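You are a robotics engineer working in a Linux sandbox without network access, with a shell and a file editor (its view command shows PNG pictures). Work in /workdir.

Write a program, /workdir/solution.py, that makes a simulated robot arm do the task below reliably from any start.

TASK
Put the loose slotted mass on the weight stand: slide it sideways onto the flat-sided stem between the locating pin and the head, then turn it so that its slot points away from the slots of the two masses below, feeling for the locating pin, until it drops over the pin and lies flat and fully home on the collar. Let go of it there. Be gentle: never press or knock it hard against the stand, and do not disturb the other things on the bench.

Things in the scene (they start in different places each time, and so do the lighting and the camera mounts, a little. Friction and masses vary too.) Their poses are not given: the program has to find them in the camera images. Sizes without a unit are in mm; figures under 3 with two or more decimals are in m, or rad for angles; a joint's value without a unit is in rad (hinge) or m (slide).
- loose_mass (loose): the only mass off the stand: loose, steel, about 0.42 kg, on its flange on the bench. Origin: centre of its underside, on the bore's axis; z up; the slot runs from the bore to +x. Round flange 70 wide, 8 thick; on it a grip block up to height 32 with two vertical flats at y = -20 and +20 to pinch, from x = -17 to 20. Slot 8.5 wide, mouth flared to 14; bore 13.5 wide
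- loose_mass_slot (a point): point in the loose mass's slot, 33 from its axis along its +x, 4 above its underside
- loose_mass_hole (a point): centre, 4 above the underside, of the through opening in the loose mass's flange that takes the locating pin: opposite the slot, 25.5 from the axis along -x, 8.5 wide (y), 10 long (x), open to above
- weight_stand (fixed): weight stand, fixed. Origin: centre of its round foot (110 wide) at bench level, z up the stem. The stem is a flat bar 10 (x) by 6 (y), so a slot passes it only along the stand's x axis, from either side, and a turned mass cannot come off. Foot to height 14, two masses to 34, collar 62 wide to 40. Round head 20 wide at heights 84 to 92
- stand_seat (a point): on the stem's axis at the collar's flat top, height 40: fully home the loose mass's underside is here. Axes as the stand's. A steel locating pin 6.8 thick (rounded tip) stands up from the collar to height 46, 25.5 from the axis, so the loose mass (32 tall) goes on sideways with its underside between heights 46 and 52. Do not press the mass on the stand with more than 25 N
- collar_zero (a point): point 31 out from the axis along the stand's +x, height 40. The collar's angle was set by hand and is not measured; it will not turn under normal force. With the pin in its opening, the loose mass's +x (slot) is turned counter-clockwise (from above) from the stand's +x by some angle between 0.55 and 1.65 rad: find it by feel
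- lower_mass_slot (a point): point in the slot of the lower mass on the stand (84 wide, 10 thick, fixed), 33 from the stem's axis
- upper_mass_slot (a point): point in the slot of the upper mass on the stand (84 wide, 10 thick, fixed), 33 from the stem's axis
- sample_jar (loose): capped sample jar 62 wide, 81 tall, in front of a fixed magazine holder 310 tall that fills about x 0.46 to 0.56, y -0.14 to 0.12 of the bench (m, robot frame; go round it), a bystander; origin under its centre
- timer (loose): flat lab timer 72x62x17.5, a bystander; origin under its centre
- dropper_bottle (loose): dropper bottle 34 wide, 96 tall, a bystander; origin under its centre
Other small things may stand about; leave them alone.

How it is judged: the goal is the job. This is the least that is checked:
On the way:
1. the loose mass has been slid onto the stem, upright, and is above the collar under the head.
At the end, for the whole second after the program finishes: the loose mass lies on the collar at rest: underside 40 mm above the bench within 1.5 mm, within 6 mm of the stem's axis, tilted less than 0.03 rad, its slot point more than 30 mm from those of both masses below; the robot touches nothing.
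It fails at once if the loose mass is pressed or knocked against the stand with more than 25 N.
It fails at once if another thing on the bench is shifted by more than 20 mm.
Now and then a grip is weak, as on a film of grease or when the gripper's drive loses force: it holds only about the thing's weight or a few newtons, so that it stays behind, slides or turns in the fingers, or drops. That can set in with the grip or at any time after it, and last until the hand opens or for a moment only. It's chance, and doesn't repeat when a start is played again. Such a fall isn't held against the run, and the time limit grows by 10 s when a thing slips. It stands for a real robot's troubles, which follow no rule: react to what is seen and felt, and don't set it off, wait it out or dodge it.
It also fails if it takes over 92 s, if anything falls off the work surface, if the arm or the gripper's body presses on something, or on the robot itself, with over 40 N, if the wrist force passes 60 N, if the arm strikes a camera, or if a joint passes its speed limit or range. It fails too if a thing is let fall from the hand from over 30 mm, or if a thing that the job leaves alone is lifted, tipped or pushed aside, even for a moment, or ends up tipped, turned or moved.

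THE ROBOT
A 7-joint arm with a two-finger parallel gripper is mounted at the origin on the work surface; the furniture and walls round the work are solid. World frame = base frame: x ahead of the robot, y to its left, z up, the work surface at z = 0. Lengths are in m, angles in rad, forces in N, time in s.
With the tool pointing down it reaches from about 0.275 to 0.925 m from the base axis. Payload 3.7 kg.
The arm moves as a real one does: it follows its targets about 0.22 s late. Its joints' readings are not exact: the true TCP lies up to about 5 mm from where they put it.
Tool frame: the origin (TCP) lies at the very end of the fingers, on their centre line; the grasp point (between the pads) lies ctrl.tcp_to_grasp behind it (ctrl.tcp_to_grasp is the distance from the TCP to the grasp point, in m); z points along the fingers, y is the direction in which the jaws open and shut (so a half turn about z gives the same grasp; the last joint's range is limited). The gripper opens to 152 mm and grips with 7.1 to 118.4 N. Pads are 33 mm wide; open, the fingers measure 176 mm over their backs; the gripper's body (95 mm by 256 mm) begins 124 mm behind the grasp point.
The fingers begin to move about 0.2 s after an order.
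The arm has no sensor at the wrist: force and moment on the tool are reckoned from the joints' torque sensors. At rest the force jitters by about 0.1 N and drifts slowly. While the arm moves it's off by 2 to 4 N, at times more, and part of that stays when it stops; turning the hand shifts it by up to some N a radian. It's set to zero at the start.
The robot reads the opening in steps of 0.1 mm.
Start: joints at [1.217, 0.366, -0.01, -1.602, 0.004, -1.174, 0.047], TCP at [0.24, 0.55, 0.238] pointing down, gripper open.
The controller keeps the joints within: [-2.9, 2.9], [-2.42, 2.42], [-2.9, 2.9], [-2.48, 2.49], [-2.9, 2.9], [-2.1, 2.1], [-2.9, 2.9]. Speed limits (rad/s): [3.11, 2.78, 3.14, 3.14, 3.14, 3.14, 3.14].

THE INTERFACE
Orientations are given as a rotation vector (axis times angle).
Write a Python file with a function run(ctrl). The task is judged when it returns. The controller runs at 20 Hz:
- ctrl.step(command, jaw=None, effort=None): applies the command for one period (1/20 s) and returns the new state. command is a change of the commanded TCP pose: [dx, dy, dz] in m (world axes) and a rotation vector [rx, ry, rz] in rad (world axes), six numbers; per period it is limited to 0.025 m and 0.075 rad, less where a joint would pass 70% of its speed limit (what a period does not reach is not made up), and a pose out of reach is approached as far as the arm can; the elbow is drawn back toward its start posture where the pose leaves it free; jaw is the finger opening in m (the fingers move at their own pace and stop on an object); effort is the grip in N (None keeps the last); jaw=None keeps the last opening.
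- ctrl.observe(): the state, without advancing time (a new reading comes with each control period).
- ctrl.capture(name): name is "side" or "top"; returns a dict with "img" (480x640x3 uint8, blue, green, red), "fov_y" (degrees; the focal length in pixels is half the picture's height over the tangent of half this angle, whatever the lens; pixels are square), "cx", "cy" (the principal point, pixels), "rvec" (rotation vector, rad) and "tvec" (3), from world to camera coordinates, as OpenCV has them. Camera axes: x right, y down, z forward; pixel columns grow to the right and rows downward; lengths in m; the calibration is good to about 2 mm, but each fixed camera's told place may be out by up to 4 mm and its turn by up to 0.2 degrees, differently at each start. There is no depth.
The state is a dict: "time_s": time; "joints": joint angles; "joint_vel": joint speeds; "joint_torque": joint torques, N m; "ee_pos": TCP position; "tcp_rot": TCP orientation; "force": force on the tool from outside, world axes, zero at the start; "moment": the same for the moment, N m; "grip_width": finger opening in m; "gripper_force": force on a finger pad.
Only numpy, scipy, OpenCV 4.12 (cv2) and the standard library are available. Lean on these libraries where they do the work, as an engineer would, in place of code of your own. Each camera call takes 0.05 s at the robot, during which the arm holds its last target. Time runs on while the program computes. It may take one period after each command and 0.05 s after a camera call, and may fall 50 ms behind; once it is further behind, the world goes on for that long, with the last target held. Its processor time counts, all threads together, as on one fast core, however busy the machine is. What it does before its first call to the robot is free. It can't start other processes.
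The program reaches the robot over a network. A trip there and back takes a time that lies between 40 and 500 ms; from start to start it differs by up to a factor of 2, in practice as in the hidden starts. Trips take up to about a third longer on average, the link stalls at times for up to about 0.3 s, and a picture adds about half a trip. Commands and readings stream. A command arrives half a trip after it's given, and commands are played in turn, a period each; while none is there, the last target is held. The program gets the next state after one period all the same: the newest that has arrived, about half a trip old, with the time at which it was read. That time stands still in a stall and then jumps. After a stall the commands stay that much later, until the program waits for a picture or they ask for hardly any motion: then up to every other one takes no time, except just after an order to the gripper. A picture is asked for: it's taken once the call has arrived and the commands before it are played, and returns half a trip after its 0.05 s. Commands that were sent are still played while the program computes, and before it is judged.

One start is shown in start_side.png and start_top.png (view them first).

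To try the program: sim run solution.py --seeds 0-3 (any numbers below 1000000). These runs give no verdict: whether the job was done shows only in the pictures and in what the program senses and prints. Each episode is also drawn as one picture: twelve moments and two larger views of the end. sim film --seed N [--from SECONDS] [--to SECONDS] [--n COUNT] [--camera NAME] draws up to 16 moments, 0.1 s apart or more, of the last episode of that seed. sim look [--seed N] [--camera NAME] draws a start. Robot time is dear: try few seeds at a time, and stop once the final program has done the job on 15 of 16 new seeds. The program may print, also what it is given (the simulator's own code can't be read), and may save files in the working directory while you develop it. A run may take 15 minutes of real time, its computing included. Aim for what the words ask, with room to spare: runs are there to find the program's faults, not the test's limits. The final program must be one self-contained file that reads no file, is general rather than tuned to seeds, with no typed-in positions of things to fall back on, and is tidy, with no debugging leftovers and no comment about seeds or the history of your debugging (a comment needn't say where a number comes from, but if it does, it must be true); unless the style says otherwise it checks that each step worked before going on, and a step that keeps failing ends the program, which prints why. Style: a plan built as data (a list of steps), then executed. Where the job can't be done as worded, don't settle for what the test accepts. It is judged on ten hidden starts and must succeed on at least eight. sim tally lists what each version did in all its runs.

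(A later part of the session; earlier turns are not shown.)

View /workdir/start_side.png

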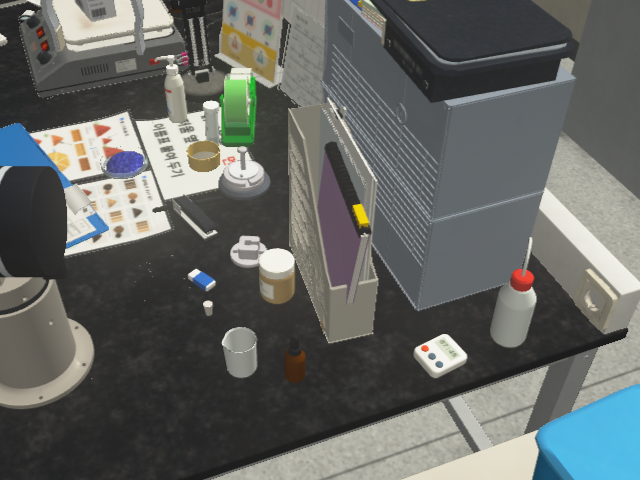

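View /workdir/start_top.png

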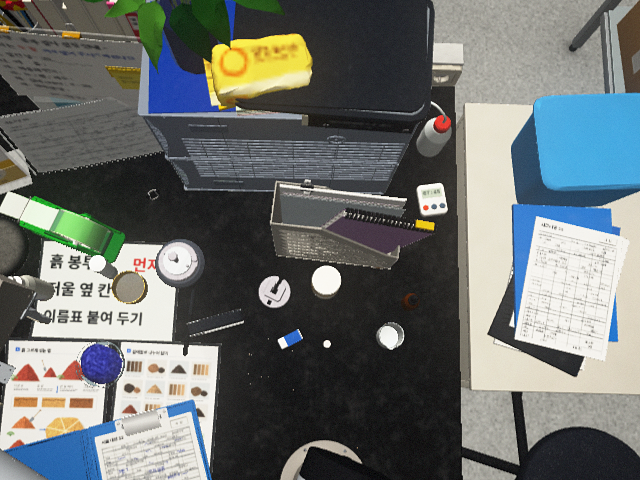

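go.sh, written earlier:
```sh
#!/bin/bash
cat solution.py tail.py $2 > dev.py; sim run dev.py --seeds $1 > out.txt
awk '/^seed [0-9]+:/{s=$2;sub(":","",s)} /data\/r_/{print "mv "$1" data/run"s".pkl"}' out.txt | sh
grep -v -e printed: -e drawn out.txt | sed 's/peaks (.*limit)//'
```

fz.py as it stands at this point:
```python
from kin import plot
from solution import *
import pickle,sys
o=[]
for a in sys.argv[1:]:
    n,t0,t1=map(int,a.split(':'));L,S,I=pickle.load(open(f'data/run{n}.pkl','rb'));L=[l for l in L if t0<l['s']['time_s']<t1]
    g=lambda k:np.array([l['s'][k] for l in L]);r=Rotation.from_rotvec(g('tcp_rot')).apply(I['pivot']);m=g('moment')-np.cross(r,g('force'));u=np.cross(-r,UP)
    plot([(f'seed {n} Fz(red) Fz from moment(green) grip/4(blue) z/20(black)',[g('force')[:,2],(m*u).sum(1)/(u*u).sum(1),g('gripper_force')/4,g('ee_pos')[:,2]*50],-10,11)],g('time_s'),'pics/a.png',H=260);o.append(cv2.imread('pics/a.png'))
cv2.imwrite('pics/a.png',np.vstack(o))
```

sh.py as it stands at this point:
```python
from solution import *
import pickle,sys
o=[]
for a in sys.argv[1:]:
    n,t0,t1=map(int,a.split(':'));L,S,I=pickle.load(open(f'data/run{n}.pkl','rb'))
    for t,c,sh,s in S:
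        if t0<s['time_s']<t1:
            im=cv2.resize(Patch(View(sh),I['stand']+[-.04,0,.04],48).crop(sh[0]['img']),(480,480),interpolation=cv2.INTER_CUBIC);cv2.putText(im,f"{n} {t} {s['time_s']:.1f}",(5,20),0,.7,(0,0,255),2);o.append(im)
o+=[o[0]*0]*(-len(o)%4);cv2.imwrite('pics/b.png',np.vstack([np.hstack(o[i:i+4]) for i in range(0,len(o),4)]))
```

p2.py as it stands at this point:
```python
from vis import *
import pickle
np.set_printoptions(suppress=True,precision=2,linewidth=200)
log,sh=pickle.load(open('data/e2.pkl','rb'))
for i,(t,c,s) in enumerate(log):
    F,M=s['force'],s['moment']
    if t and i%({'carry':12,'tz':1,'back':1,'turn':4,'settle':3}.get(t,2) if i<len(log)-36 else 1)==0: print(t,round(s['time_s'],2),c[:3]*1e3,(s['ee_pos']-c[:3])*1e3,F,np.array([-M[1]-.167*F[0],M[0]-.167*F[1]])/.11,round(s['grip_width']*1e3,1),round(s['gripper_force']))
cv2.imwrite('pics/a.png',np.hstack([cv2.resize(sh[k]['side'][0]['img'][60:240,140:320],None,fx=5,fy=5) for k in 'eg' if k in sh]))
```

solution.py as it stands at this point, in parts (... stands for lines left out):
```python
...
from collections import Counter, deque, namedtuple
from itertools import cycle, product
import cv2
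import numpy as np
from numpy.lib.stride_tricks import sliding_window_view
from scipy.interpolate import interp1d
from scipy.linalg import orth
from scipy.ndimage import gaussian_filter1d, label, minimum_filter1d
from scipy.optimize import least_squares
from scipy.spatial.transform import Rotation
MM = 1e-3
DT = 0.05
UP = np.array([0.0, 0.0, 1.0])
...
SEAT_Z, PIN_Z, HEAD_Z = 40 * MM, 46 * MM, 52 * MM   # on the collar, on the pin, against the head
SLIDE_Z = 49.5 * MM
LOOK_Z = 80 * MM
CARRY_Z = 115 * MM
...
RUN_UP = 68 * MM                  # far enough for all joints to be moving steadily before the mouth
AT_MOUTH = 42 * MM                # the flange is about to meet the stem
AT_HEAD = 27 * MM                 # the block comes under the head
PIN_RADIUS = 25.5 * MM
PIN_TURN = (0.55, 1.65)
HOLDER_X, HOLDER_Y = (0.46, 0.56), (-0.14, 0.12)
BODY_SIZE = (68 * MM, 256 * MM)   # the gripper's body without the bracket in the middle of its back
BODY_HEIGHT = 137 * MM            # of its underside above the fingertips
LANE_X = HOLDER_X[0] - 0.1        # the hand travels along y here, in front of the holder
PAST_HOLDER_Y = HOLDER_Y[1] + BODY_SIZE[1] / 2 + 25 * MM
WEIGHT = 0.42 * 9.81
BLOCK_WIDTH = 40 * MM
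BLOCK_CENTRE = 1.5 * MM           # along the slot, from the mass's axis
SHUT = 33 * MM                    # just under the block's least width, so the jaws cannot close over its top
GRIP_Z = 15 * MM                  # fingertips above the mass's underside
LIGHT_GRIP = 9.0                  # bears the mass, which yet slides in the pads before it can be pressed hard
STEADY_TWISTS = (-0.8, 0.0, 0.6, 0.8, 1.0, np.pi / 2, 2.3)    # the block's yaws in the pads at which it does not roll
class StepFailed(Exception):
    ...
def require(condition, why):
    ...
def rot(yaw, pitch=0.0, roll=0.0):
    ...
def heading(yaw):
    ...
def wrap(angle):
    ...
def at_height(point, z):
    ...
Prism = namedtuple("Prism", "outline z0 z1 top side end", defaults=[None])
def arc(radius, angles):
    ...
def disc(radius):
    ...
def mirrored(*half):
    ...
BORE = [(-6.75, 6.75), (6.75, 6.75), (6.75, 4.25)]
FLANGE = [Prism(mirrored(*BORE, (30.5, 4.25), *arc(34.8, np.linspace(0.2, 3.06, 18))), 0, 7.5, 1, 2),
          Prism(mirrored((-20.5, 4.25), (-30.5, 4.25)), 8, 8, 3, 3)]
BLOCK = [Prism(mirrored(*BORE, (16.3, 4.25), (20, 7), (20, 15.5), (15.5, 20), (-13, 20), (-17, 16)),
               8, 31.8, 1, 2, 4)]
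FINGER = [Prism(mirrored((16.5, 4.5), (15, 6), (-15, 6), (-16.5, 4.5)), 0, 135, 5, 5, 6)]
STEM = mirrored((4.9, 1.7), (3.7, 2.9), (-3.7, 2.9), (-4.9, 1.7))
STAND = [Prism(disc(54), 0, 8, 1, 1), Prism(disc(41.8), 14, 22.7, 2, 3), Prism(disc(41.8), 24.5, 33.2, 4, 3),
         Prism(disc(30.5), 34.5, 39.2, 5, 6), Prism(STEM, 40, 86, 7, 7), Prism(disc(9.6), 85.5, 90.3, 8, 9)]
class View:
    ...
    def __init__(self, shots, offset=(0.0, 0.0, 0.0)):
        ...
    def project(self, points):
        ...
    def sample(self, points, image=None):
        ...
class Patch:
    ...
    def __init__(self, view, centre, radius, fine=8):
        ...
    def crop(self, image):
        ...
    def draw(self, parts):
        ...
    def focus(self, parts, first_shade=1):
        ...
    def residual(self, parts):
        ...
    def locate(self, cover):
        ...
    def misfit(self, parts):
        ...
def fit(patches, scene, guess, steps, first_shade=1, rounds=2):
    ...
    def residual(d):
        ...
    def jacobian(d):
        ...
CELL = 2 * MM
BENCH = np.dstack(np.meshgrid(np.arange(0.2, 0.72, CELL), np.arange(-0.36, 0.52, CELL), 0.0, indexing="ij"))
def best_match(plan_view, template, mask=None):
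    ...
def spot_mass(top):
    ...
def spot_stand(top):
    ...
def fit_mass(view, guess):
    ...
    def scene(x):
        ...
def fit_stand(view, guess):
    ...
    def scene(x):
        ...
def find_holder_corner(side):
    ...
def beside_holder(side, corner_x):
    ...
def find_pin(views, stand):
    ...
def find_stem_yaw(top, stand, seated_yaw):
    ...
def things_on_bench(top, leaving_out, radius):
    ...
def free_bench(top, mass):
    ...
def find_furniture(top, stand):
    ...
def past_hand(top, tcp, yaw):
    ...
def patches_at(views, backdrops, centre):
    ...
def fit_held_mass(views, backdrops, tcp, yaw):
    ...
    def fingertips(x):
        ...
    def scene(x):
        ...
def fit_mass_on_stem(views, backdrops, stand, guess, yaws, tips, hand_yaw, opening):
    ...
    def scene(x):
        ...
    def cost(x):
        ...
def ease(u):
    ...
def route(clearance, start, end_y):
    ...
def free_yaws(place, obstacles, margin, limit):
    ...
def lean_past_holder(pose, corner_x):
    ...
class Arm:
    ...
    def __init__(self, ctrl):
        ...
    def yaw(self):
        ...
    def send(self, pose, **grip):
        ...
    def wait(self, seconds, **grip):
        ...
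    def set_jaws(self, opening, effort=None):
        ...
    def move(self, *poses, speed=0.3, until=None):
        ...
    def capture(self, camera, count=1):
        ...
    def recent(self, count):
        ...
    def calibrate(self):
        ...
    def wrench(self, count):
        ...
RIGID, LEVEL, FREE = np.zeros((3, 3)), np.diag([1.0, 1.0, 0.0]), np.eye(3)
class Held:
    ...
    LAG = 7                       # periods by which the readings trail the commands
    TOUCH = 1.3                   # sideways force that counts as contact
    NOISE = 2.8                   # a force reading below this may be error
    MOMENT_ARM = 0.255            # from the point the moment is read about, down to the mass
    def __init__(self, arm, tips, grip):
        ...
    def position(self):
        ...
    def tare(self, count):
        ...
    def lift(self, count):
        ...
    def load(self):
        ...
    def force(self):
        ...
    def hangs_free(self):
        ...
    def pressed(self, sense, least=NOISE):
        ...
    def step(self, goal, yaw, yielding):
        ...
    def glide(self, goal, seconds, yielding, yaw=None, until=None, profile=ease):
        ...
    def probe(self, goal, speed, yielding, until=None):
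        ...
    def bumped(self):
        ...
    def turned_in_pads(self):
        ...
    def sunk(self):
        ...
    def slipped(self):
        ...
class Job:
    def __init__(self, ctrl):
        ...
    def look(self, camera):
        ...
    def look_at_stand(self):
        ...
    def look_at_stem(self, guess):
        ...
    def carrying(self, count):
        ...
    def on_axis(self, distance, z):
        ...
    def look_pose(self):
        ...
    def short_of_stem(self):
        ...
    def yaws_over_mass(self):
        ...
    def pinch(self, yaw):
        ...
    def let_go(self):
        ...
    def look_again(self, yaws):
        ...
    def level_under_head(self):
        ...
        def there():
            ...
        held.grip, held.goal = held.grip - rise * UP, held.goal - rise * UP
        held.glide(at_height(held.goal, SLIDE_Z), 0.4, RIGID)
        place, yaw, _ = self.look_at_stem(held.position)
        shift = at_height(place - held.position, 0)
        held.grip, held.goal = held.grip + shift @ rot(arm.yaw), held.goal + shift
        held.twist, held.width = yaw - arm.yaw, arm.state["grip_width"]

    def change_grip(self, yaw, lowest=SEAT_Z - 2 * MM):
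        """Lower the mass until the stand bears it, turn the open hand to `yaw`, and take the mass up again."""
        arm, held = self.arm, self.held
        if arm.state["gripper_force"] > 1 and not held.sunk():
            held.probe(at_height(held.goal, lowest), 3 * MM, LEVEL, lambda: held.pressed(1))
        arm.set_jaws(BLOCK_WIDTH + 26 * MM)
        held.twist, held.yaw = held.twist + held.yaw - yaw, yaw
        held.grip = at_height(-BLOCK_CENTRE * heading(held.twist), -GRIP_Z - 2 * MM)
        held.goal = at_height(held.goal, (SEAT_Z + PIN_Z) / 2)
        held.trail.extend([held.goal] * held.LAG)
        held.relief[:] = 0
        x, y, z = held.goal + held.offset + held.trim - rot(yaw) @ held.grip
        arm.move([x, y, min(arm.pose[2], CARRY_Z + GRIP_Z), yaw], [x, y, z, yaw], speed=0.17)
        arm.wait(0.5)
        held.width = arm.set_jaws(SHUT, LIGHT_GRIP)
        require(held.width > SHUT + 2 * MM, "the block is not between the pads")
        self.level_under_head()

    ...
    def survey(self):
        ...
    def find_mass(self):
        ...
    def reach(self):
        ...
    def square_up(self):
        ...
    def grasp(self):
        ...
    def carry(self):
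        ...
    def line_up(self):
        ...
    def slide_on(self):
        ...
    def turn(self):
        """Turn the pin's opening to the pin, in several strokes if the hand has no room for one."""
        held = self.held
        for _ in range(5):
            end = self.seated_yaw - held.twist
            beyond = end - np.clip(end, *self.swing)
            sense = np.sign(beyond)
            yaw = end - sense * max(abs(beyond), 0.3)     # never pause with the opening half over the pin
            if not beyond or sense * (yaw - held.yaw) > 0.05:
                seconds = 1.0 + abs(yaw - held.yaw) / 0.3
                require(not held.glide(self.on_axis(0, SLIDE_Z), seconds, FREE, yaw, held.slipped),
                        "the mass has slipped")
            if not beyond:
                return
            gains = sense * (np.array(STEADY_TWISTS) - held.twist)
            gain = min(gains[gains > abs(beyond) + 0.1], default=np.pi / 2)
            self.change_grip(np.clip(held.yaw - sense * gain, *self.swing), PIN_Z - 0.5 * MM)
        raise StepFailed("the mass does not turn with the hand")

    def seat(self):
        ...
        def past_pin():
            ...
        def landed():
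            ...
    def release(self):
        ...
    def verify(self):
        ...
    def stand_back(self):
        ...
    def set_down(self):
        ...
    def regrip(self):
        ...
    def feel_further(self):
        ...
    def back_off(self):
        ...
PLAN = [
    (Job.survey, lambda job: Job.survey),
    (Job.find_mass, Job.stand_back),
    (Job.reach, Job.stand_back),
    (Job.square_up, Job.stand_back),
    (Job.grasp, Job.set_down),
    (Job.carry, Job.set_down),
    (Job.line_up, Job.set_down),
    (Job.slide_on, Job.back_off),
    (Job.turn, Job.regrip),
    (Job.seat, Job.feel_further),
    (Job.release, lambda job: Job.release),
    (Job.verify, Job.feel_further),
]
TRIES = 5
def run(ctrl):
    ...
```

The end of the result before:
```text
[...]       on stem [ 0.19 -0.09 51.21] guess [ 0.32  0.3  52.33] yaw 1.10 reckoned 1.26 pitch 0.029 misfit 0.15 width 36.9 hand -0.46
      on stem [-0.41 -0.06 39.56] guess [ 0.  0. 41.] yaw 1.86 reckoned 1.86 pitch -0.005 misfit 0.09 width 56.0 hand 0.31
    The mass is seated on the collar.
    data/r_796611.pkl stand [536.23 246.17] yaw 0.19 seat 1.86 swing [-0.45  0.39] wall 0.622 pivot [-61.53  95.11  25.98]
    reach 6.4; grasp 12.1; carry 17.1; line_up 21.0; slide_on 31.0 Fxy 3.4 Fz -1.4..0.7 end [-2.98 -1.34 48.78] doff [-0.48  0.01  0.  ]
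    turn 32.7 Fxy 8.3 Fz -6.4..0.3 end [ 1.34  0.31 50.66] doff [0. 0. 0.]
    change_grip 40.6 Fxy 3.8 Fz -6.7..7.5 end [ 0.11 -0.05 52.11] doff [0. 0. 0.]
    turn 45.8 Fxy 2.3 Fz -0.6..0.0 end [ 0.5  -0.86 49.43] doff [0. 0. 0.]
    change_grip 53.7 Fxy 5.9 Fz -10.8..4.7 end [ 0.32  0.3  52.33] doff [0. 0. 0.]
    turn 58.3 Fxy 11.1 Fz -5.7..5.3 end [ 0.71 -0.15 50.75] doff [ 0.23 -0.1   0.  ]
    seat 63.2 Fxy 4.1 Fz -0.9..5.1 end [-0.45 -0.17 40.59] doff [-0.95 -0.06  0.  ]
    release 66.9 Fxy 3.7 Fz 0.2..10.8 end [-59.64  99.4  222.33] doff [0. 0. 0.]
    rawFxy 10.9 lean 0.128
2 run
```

```bash
cd /workdir && md5sum solution.py | tee final.md5; cat > brief.sh <<'E'
grep -E "^seed|wrist|failed|Giving|seated|held:|on stem|rawF|stand|Error|Trace" | sed 's/pivot.*//; s/data\/r_[0-9]*.pkl//'
E
./go.sh 700-703 | tee f1.txt | sh brief.sh
```

```text
d397c36fbe1d842d0fc586543c6bb7d2  solution.py
seed 700: ran (51.27 s, 3.31 s of it while the program computed)
  : {'wrist_N': 13.15, 'joint_speed': 0.26}
      held: mass-tcp [ -1.95   0.36 -16.1 ] ahead -2.9 pitch 0.007 misfit 0.14
      on stem [ 0.13 -0.1  39.74] guess [ 0.  0. 41.] yaw 1.13 reckoned 1.13 pitch -0.002 misfit 0.10 width 56.0 hand 1.13
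    The mass is seated on the collar.
     stand [475.97 266.34] yaw 0.02 seat 1.13 swing [-2.1  2.1] wall 0.626 
    rawFxy 5.7 lean 0.000
seed 701: ran (73.78 s, 4.16 s of it while the program computed)
  : {'wrist_N': 15.14, 'joint_speed': 0.4}
      held: mass-tcp [ -1.82   2.49 -15.02] ahead -8.9 pitch 0.003 misfit 0.17
      on stem [-0.22  0.09 52.33] guess [-0.88 -0.5  52.12] yaw 0.38 reckoned 0.28 pitch -0.032 misfit 0.16 width 44.1 hand -0.91
      on stem [-0.45 -0.16 53.38] guess [ 0.98 -0.14 52.62] yaw 1.39 reckoned 1.39 pitch 0.001 misfit 0.12 width 36.9 hand -0.18
      on stem [ 0.42  0.14 40.18] guess [ 0.  0. 41.] yaw 1.67 reckoned 1.69 pitch 0.001 misfit 0.11 width 56.0 hand 0.12
    The mass is seated on the collar.
     stand [556.15 328.  ] yaw 0.28 seat 1.69 swing [-0.91  0.28] wall 0.632 
    rawFxy 16.2 lean 0.000
seed 702: ran (52.76 s, 3.32 s of it while the program computed)
  : {'wrist_N': 14.03, 'joint_speed': 0.41}
      held: mass-tcp [ -2.99   0.63 -15.29] ahead -4.8 pitch 0.019 misfit 0.16
      on stem [ 0.61  0.24 39.97] guess [ 0.  0. 41.] yaw 1.01 reckoned 1.01 pitch 0.004 misfit 0.12 width 56.0 hand 1.01
    The mass is seated on the collar.
     stand [462.33 263.5 ] yaw 0.31 seat 1.01 swing [-2.1  2.1] wall 0.626 
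    rawFxy 10.5 lean 0.000
seed 703: ran (54.63 s, 3.52 s of it while the program computed)
  : {'wrist_N': 13.26, 'joint_speed': 0.19}
      held: mass-tcp [ -1.36   1.85 -14.45] ahead -2.1 pitch 0.005 misfit 0.15
      on stem [-1.19 -0.61 51.9 ] guess [-0.06  0.27 51.93] yaw 0.59 reckoned 0.60 pitch 0.022 misfit 0.12 width 48.6 hand 0.00
      on stem [ 1.16  1.4  39.76] guess [ 0.  0. 41.] yaw 0.91 reckoned 0.90 pitch 0.003 misfit 0.10 width 64.6 hand 0.31
    The mass is seated on the collar.
     stand [498.7  310.24] yaw 0.03 seat 0.90 swing [-1.08  0.84] wall 0.626 
    rawFxy 7.4 lean 0.000
```

```bash
cd /workdir && ./go.sh 704-707 | tee f2.txt | sh brief.sh
```

```text
seed 704: ran (60.18 s, 3.74 s of it while the program computed)
  : {'wrist_N': 14.77, 'joint_speed': 0.24}
      held: mass-tcp [ -2.24   0.35 -16.27] ahead -4.6 pitch 0.016 misfit 0.14
      on stem [ 1.68  1.59 52.18] guess [-0.26  0.97 52.06] yaw 1.02 reckoned 1.01 pitch -0.016 misfit 0.12 width 48.7 hand 0.41
      on stem [-0.69 -0.44 39.75] guess [ 0.  0. 41.] yaw 1.50 reckoned 1.48 pitch -0.005 misfit 0.13 width 64.6 hand 0.88
    The mass is seated on the collar.
     stand [491.6  316.32] yaw 0.25 seat 1.48 swing [-1.16  1.02] wall 0.628 
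    rawFxy 13.5 lean 0.000
seed 705: ran (44.32 s, 3.12 s of it while the program computed)
  : {'wrist_N': 13.73, 'joint_speed': 0.37}
      held: mass-tcp [ -1.92   4.21 -12.85] ahead -3.5 pitch -0.003 misfit 0.15
      on stem [ 1.04  1.   39.8 ] guess [ 0.  0. 41.] yaw 0.48 reckoned 0.50 pitch -0.004 misfit 0.13 width 56.0 hand 0.50
    The mass is seated on the collar.
     stand [500.05 257.86] yaw -0.23 seat 0.50 swing [-0.8   0.81] wall 0.626 
    rawFxy 10.3 lean 0.018
seed 706: ran (51.48 s, 3.51 s of it while the program computed)
  : {'wrist_N': 16.04, 'joint_speed': 0.26}
      held: mass-tcp [ -1.58  -1.6  -15.78] ahead -5.0 pitch -0.000 misfit 0.14
      on stem [-0.14 -0.6  39.66] guess [ 0.  0. 41.] yaw 0.83 reckoned 0.84 pitch -0.001 misfit 0.11 width 56.0 hand 0.84
    The mass is seated on the collar.
     stand [452.74 278.14] yaw -0.08 seat 0.84 swing [-2.1  2.1] wall 0.628 
    rawFxy 5.6 lean 0.000
seed 707: ran (50.68 s, 3.29 s of it while the program computed)
  : {'wrist_N': 16.25, 'joint_speed': 0.26}
      held: mass-tcp [ -3.02  -0.01 -14.57] ahead -3.8 pitch 0.010 misfit 0.14
      on stem [ 0.53  0.58 40.02] guess [ 0.  0. 41.] yaw 0.52 reckoned 0.53 pitch -0.002 misfit 0.10 width 56.0 hand 0.53
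    The mass is seated on the collar.
     stand [517.28 293.95] yaw -0.32 seat 0.53 swing [-0.88  0.56] wall 0.626 
    rawFxy 10.1 lean 0.000
```

```bash
cd /workdir && ./go.sh 708-711 | tee f3.txt | sh brief.sh
```

```text
seed 708: ran (56.93 s, 3.4 s of it while the program computed)
  : {'wrist_N': 12.71, 'joint_speed': 0.4}
      held: mass-tcp [ -1.21   2.84 -12.44] ahead -9.0 pitch -0.014 misfit 0.19
      on stem [-1.57 -0.71 51.57] guess [ 2.31  0.62 50.84] yaw 0.90 reckoned 0.84 pitch -0.014 misfit 0.11 width 48.4 hand 0.24
      on stem [ 1.38  0.21 40.02] guess [ 0.  0. 41.] yaw 1.19 reckoned 1.21 pitch 0.003 misfit 0.10 width 64.4 hand 0.55
    The mass is seated on the collar.
     stand [505.13 329.26] yaw -0.15 seat 1.21 swing [-1.19  0.84] wall 0.632 
    rawFxy 8.7 lean 0.000
seed 709: ran (57.66 s, 3.51 s of it while the program computed)
  : {'wrist_N': 14.13, 'joint_speed': 0.42}
      held: mass-tcp [ -5.02   6.17 -15.6 ] ahead -2.3 pitch 0.010 misfit 0.13
      on stem [ 0.62  0.49 49.59] guess [-0.43 -0.06 51.88] yaw 0.57 reckoned 0.52 pitch 0.008 misfit 0.16 width 47.1 hand -0.48
      on stem [-0.42 -0.59 39.57] guess [ 0.  0. 41.] yaw 1.24 reckoned 1.23 pitch 0.002 misfit 0.12 width 63.0 hand 0.19
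    The mass is seated on the collar.
     stand [518.24 300.01] yaw -0.15 seat 1.23 swing [-0.88  0.53] wall 0.622 
    rawFxy 8.4 lean 0.000
seed 710: ran (42.94 s, 2.94 s of it while the program computed)
  : {'wrist_N': 13.78, 'joint_speed': 0.19}
      held: mass-tcp [ -1.2   -0.72 -14.57] ahead -3.8 pitch 0.004 misfit 0.15
      on stem [ 0.01 -0.11 39.94] guess [ 0.  0. 41.] yaw 1.05 reckoned 1.06 pitch 0.003 misfit 0.11 width 56.0 hand 1.06
    The mass is seated on the collar.
     stand [474.37 252.44] yaw 0.00 seat 1.06 swing [-2.1  2.1] wall 0.626 
    rawFxy 7.4 lean 0.005
seed 711: ran (63.87 s, 3.33 s of it while the program computed)
  : {'wrist_N': 12.12, 'joint_speed': 0.41}
    carry failed at 13.4 s: the mass fell from the hand
      held: mass-tcp [ -4.3    2.32 -15.12] ahead -5.2 pitch 0.011 misfit 0.14
      on stem [-1.59 -0.45 49.96] guess [ 0.2  -0.33 51.32] yaw 1.31 reckoned 0.73 pitch 0.024 misfit 0.11 width 36.9 hand -0.27
      on stem [ 0.47  0.02 39.91] guess [ 0.  0. 41.] yaw 1.43 reckoned 1.44 pitch 0.002 misfit 0.10 width 56.0 hand -0.13
    The mass is seated on the collar.
     stand [505.18 274.85] yaw 0.29 seat 1.44 swing [-0.8   0.74] wall 0.626 
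    rawFxy 9.3 lean 0.000
```

```bash
cd /workdir && ./go.sh 712-715 | tee f4.txt | sh brief.sh; sim film --seed 711 --from 11 --to 16 --n 9
```

```text
seed 712: ran (74.48 s, 4.03 s of it while the program computed)
  : {'wrist_N': 15.03, 'joint_speed': 0.26}
    grasp failed at 18.3 s: the mass stayed behind
    grasp failed at 25.5 s: the mass stayed behind
      held: mass-tcp [ -1.08   2.14 -15.01] ahead -2.7 pitch 0.006 misfit 0.15
      on stem [ 0.88 -0.42 53.86] guess [-0.58  0.23 52.39] yaw 0.79 reckoned 0.79 pitch -0.016 misfit 0.14 width 48.7 hand 0.19
      on stem [-0.08  1.43 39.97] guess [ 0.  0. 41.] yaw 1.11 reckoned 1.09 pitch -0.001 misfit 0.10 width 64.7 hand 0.49
    The mass is seated on the collar.
     stand [489.67 259.43] yaw 0.18 seat 1.09 swing [-1.01  1.09] wall 0.626 
    rawFxy 7.7 lean 0.000
seed 713: ran (46.84 s, 2.94 s of it while the program computed)
  : {'wrist_N': 12.93, 'joint_speed': 0.38}
      held: mass-tcp [ -0.56   5.72 -13.23] ahead -2.9 pitch 0.004 misfit 0.17
      on stem [ 0.69 -0.09 39.72] guess [ 0.  0. 41.] yaw 0.82 reckoned 0.83 pitch -0.007 misfit 0.11 width 56.0 hand 0.83
    The mass is seated on the collar.
     stand [489.54 290.2 ] yaw -0.26 seat 0.83 swing [-1.08  1.09] wall 0.628 
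    rawFxy 9.8 lean 0.000
seed 714: ran (63.31 s, 3.86 s of it while the program computed)
  : {'wrist_N': 13.31, 'joint_speed': 0.4}
      held: mass-tcp [ -4.25   3.57 -15.16] ahead -6.1 pitch 0.003 misfit 0.13
      on stem [-1.98 -1.34 51.51] guess [ 0.85 -0.64 52.24] yaw 0.92 reckoned 0.70 pitch 0.048 misfit 0.17 width 36.9 hand -0.70
      on stem [ 1.51  0.17 39.94] guess [ 0.  0. 41.] yaw 1.75 reckoned 1.81 pitch 0.012 misfit 0.13 width 56.0 hand 0.19
    The mass is seated on the collar.
     stand [509.95 259.78] yaw 0.39 seat 1.81 swing [-0.7  0.7] wall 0.628 
    rawFxy 9.9 lean 0.112
seed 715: ran (54.4 s, 3.52 s of it while the program computed)
  : {'wrist_N': 12.18, 'joint_speed': 0.39}
      held: mass-tcp [ -3.64  -0.68 -16.2 ] ahead -4.8 pitch 0.018 misfit 0.15
      on stem [ 0.7   0.84 39.65] guess [ 0.  0. 41.] yaw 1.35 reckoned 1.35 pitch -0.006 misfit 0.10 width 56.0 hand 1.35
    The mass is seated on the collar.
     stand [478.1  257.61] yaw -0.08 seat 1.35 swing [-2.1  2.1] wall 0.626 
    rawFxy 11.2 lean 0.000
picture: /workdir/pics/part_3_711.png
```

```bash
cd /workdir && python3 - <<'E'
import pickle
from solution import *
o=[];d=[]
for n in range(700,716):
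    L,S,J=pickle.load(open(f'data/run{n}.pkl','rb'))
    for k in(-2,-1):
        sh=S[k][2];im=cv2.resize(Patch(View(sh),J['stand']+[0,0,.045],29).crop(sh[0]['img']),(236,236),interpolation=cv2.INTER_CUBIC);cv2.putText(im,str(n),(3,16),0,.6,(0,0,255),2);o.append(im)
    a,b=(cv2.GaussianBlur(S[k][2][0]['img'],(0,0),1) for k in(0,-2));im=cv2.resize(np.clip(cv2.absdiff(a,b).astype(int)*4,0,255).astype('u1')[130:430,0:480],(472,295));cv2.putText(im,str(n),(420,16),0,.6,(0,0,255),2);d.append(im)
    F=np.array([l['f'] for l in L if l['f'] is not None and l['tag']!='line_up'])
    print(n,'peak |F| %.1f xy %.1f z %.1f..%.1f'%(np.linalg.norm(F,axis=1).max(),np.hypot(*F[:,:2].T).max(),F[:,2].min(),F[:,2].max()),'regrip' if any(l['tag']=='change_grip' for l in L) else '')
cv2.imwrite('pics/b.png',np.vstack([np.hstack(o[i:i+8]) for i in range(0,32,8)]));cv2.imwrite('pics/a.png',np.vstack([np.hstack(d[i:i+4]) for i in range(0,16,4)]))
E
sim run solution.py --seeds 716; md5sum -c final.md5; sim tally | tail -40
```

View /workdir/pics/b.png

View /workdir/pics/a.png

View /workdir/pics/part_3_711.png

```text
700 peak |F| 10.4 xy 4.4 z -1.3..10.2 
701 peak |F| 16.7 xy 10.0 z -11.4..16.4 regrip
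702 peak |F| 11.5 xy 9.6 z -0.9..11.2 
703 peak |F| 13.4 xy 5.5 z -8.6..13.3 regrip
704 peak |F| 10.8 xy 8.6 z -8.9..9.3 regrip
705 peak |F| 13.4 xy 12.1 z -0.1..10.8 
706 peak |F| 10.3 xy 6.2 z -1.8..10.2 
707 peak |F| 10.6 xy 5.6 z -0.1..10.3 
708 peak |F| 9.3 xy 8.8 z -6.9..7.3 regrip
709 peak |F| 10.3 xy 8.3 z -10.2..5.9 regrip
710 peak |F| 11.6 xy 4.4 z -1.6..11.3 
711 peak |F| 11.4 xy 9.8 z -6.6..7.2 regrip
712 peak |F| 10.9 xy 9.4 z -9.4..6.4 regrip
713 peak |F| 9.7 xy 8.4 z -3.2..9.5 
714 peak |F| 11.2 xy 10.1 z -11.1..7.0 regrip
715 peak |F| 11.5 xy 11.2 z -1.9..6.6 
seed 716: ran (62.98 s, 3.98 s of it while the program computed)
  peaks (forces smoothed over 0.04 s; joint_speed as a share of its limit): {'wrist_N': 15.67, 'joint_speed': 0.24}
  printed:
    The mass is seated on the collar.
seed 716 drawn, picture: /workdir/pics/film_140_716.png
1 run
solution.py: OK
versions 1-15: 60 runs
version 16, dev.py: 1 runs, on seeds 13; peak wrist force 21 N, highest fall 0 mm, largest shift of a thing to be left alone 0 mm
version 17, dev.py: 4 runs, on seeds 100-103; peak wrist force 25 N, highest fall 4 mm, largest shift of a thing to be left alone 0 mm
version 18, dev.py: 9 runs, on seeds 101,200-207; peak wrist force 25 N, highest fall 1 mm, largest shift of a thing to be left alone 0 mm
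version 19, dev.py: 8 runs, on seeds 300-307; peak wrist force 25 N, highest fall 1 mm, largest shift of a thing to be left alone 0 mm
version 20, dev.py: 2 runs, on seeds 206,307; peak wrist force 24 N, highest fall 0 mm, largest shift of a thing to be left alone 0 mm
version 21, dev.py: 4 runs, on seeds 400-403; peak wrist force 25 N, highest fall 1 mm, largest shift of a thing to be left alone 0 mm
version 22, look.py: 24 runs, on seeds 500-523; peak wrist force 0 N, highest fall 0 mm, largest shift of a thing to be left alone 0 mm
version 23, dev.py: 2 runs, on seeds 400,402; peak wrist force 25 N, highest fall 1 mm, largest shift of a thing to be left alone 0 mm
version 24, dev.py: 3 runs, on seeds 400,510,522; peak wrist force 24 N, highest fall 0 mm, largest shift of a thing to be left alone 0 mm
version 25, dev.py: 4 runs, on seeds 600-603; peak wrist force 44 N, highest fall 0 mm, largest shift of a thing to be left alone 0 mm
version 26, dev.py: 18 runs, on seeds 600-601,700-715; peak wrist force 16 N, highest fall 88 mm, largest shift of a thing to be left alone 0 mm
version 27, solution.py as it stands: 1 runs, on seeds 716; peak wrist force 16 N, highest fall 0 mm, largest shift of a thing to be left alone 0 mm
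```

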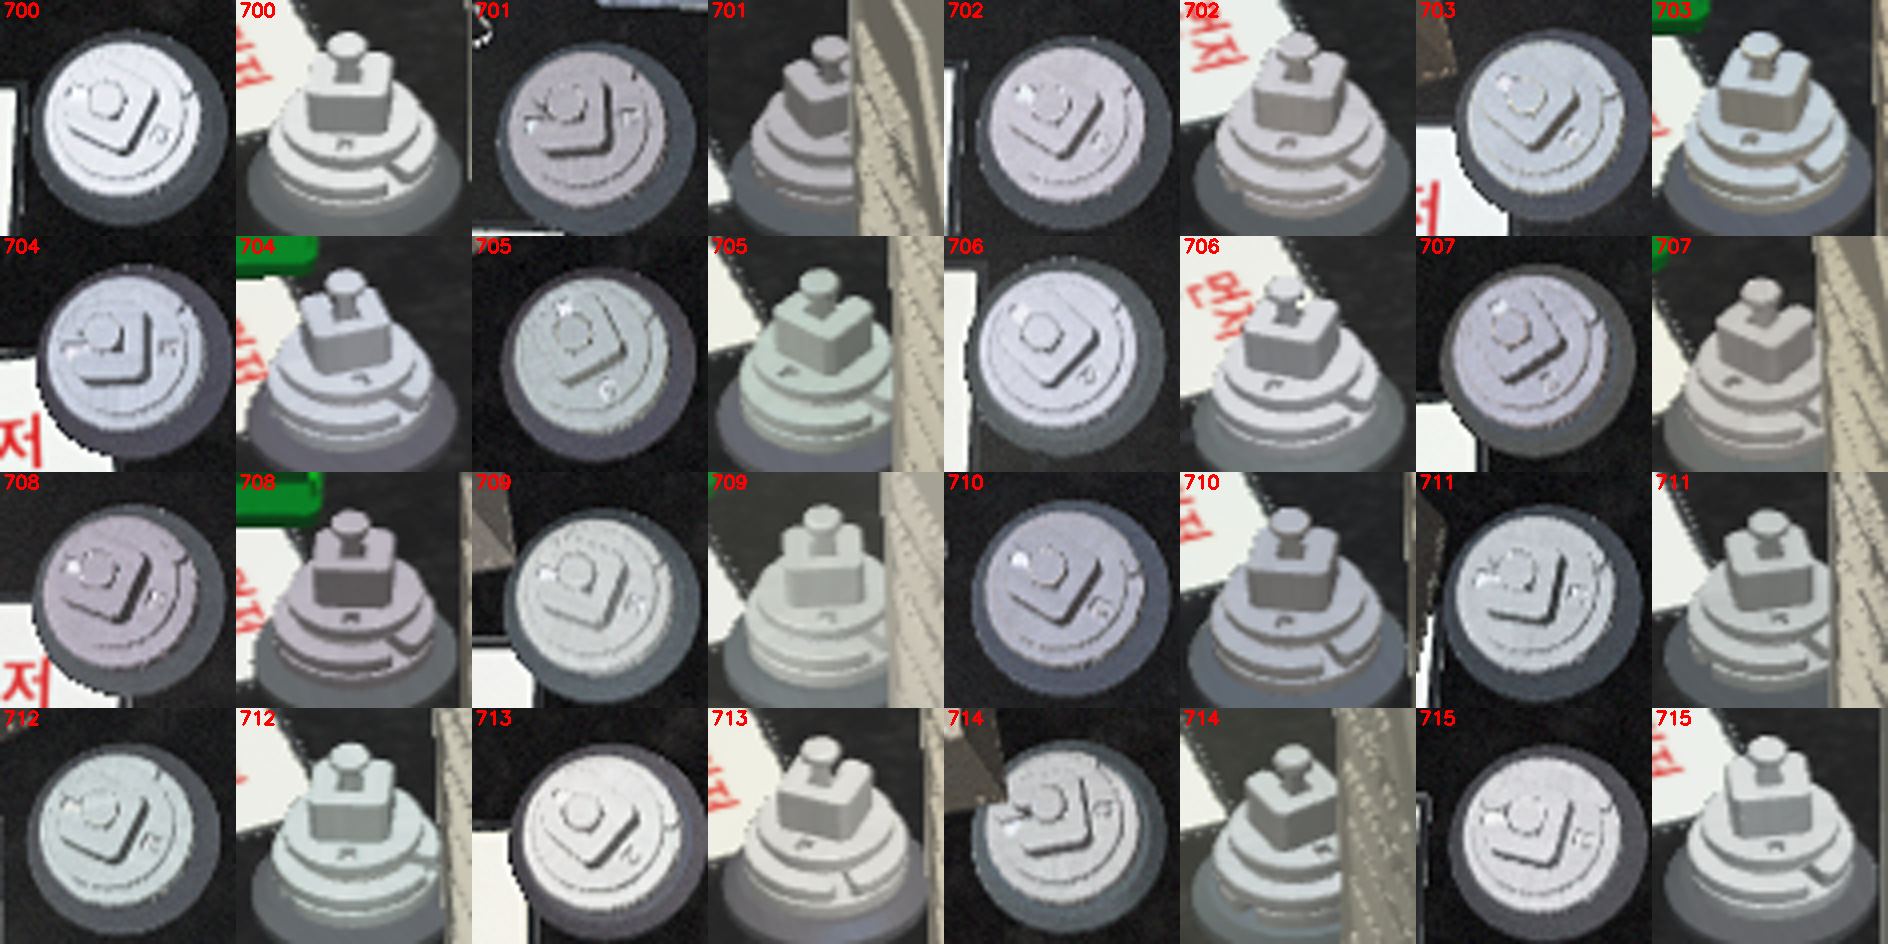

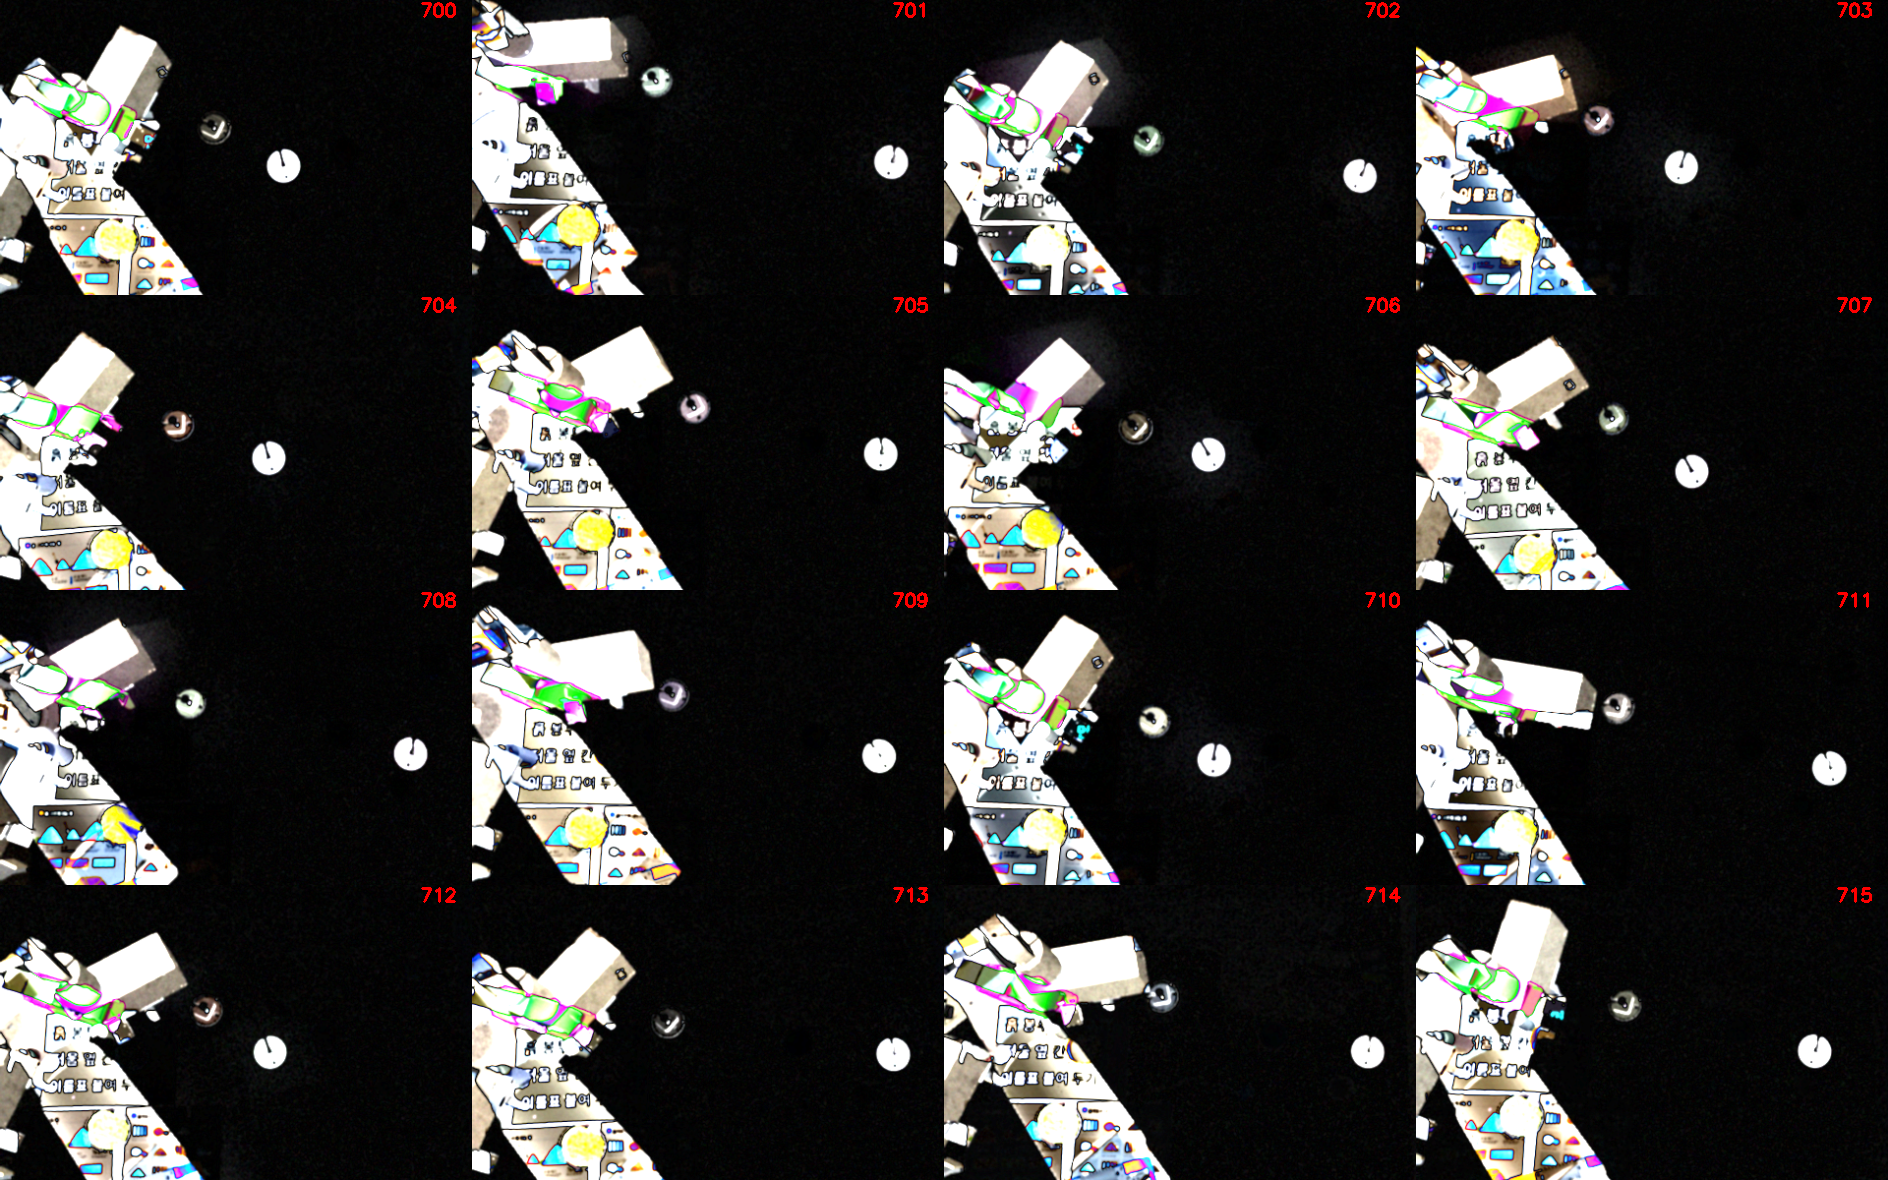

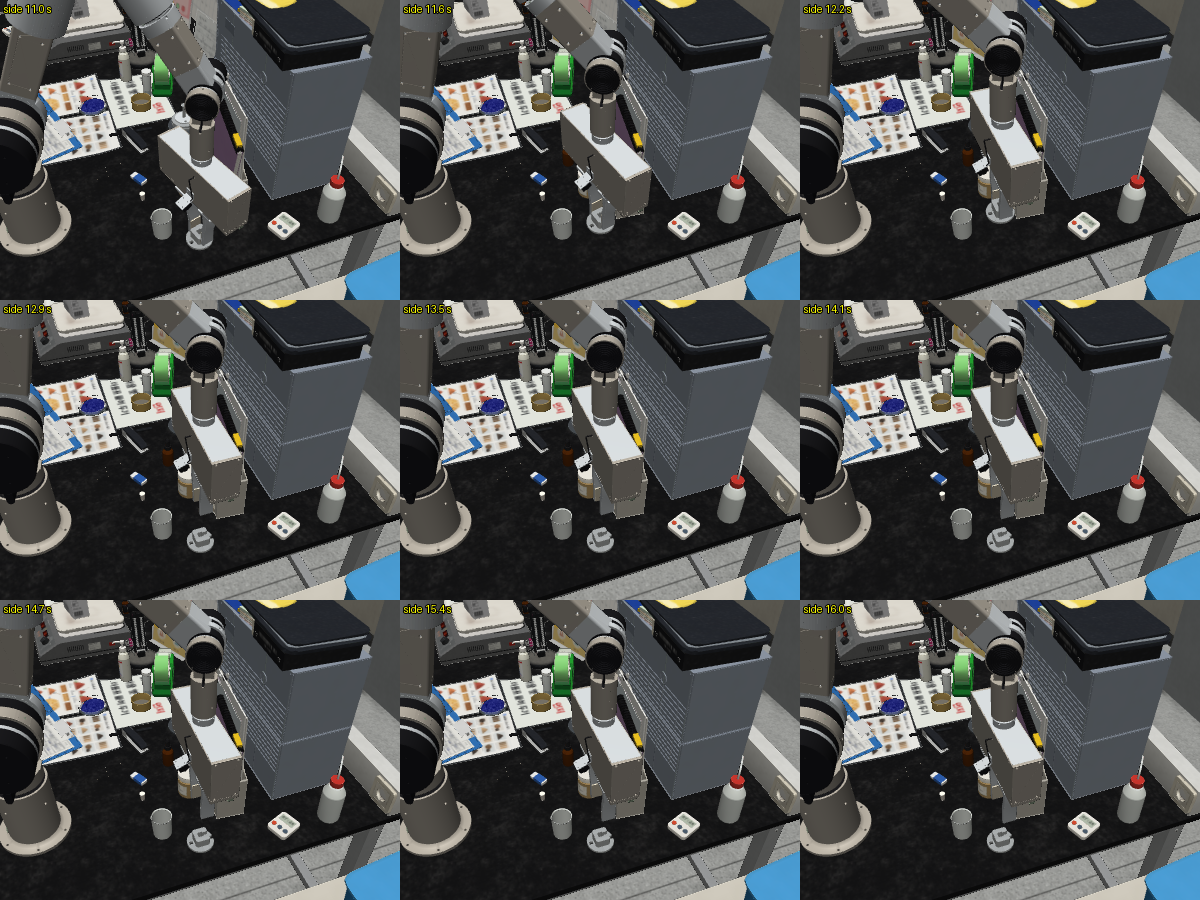

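```bash
cd /workdir && python3 - <<'E'
import pickle,numpy as np,ast,re
np.set_printoptions(suppress=True,precision=1,linewidth=200)
L,S,J=pickle.load(open('data/run711.pkl','rb'))
for l in L[::2]:
    s=l['s']
    if 9.6<s['time_s']<12.7: print('%.2f w %.1f pad %.1f z %.0f Fz %.1f'%(s['time_s'],s['grip_width']*1e3,s['gripper_force'],s['ee_pos'][2]*1e3,s['force'][2]))
src=open('solution.py').read();t=ast.parse(src)
names={n.name for n in ast.walk(t) if isinstance(n,(ast.FunctionDef,ast.ClassDef))}|{(a.asname or a.name) for n in ast.walk(t) if isinstance(n,(ast.Import,ast.ImportFrom)) for a in n.names}|{n.id for n in ast.walk(t) if isinstance(n,ast.Name)}
print('used once:',[n for n in names if len(re.findall(r'\b%s\b'%n,src))<2 and n not in dir(__builtins__)])
E
grep -n -i -E "seed|debug|open\(|pickle|TODO" solution.py; grep -n "print(" solution.py; md5sum -c final.md5
```

```text
9.64 w 40.0 pad 9.0 z 14 Fz 12.4
9.74 w 40.0 pad 9.0 z 14 Fz -4.8
9.82 w 40.0 pad 9.0 z 16 Fz -6.0
9.94 w 40.0 pad 9.0 z 20 Fz -3.9
10.03 w 40.0 pad 9.0 z 23 Fz -4.0
10.14 w 40.0 pad 9.0 z 24 Fz -5.6
10.23 w 40.0 pad 9.0 z 25 Fz -5.3
10.34 w 40.0 pad 9.0 z 25 Fz -5.3
10.44 w 40.0 pad 9.0 z 25 Fz -5.1
10.54 w 40.0 pad 9.0 z 25 Fz -5.1
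10.64 w 40.0 pad 9.0 z 25 Fz -5.1
10.74 w 40.0 pad 9.0 z 25 Fz -5.0
10.84 w 40.0 pad 9.0 z 26 Fz -4.2
10.94 w 40.0 pad 9.0 z 26 Fz -4.0
11.03 w 40.0 pad 9.0 z 27 Fz -5.2
11.14 w 40.0 pad 9.0 z 32 Fz -5.8
11.24 w 40.0 pad 9.0 z 41 Fz -6.2
11.34 w 40.0 pad 9.0 z 55 Fz -5.4
11.44 w 40.0 pad 9.0 z 70 Fz -5.9
11.54 w 40.0 pad 9.0 z 83 Fz -4.6
11.62 w 40.0 pad 9.0 z 93 Fz -5.0
11.74 w 40.0 pad 9.0 z 104 Fz -3.5
11.84 w 40.0 pad 9.0 z 113 Fz -3.7
11.93 w 40.0 pad 9.0 z 120 Fz -5.2
12.04 w 40.0 pad 9.0 z 126 Fz -4.9
12.14 w 40.0 pad 9.0 z 129 Fz -5.8
12.24 w 40.0 pad 9.0 z 130 Fz -4.5
12.34 w 40.0 pad 9.0 z 130 Fz -3.7
12.43 w 39.9 pad 9.0 z 131 Fz -0.2
12.53 w 34.8 pad 0.0 z 131 Fz 0.1
12.64 w 33.2 pad 0.0 z 131 Fz 0.3
used once: []
1040:            print(f"{name} failed at {job.arm.state['time_s']:.1f} s: {why}")
1042:                print(f"Giving up: {name} keeps failing.")
1045:    print("The mass is seated on the collar.")
solution.py: OK
```

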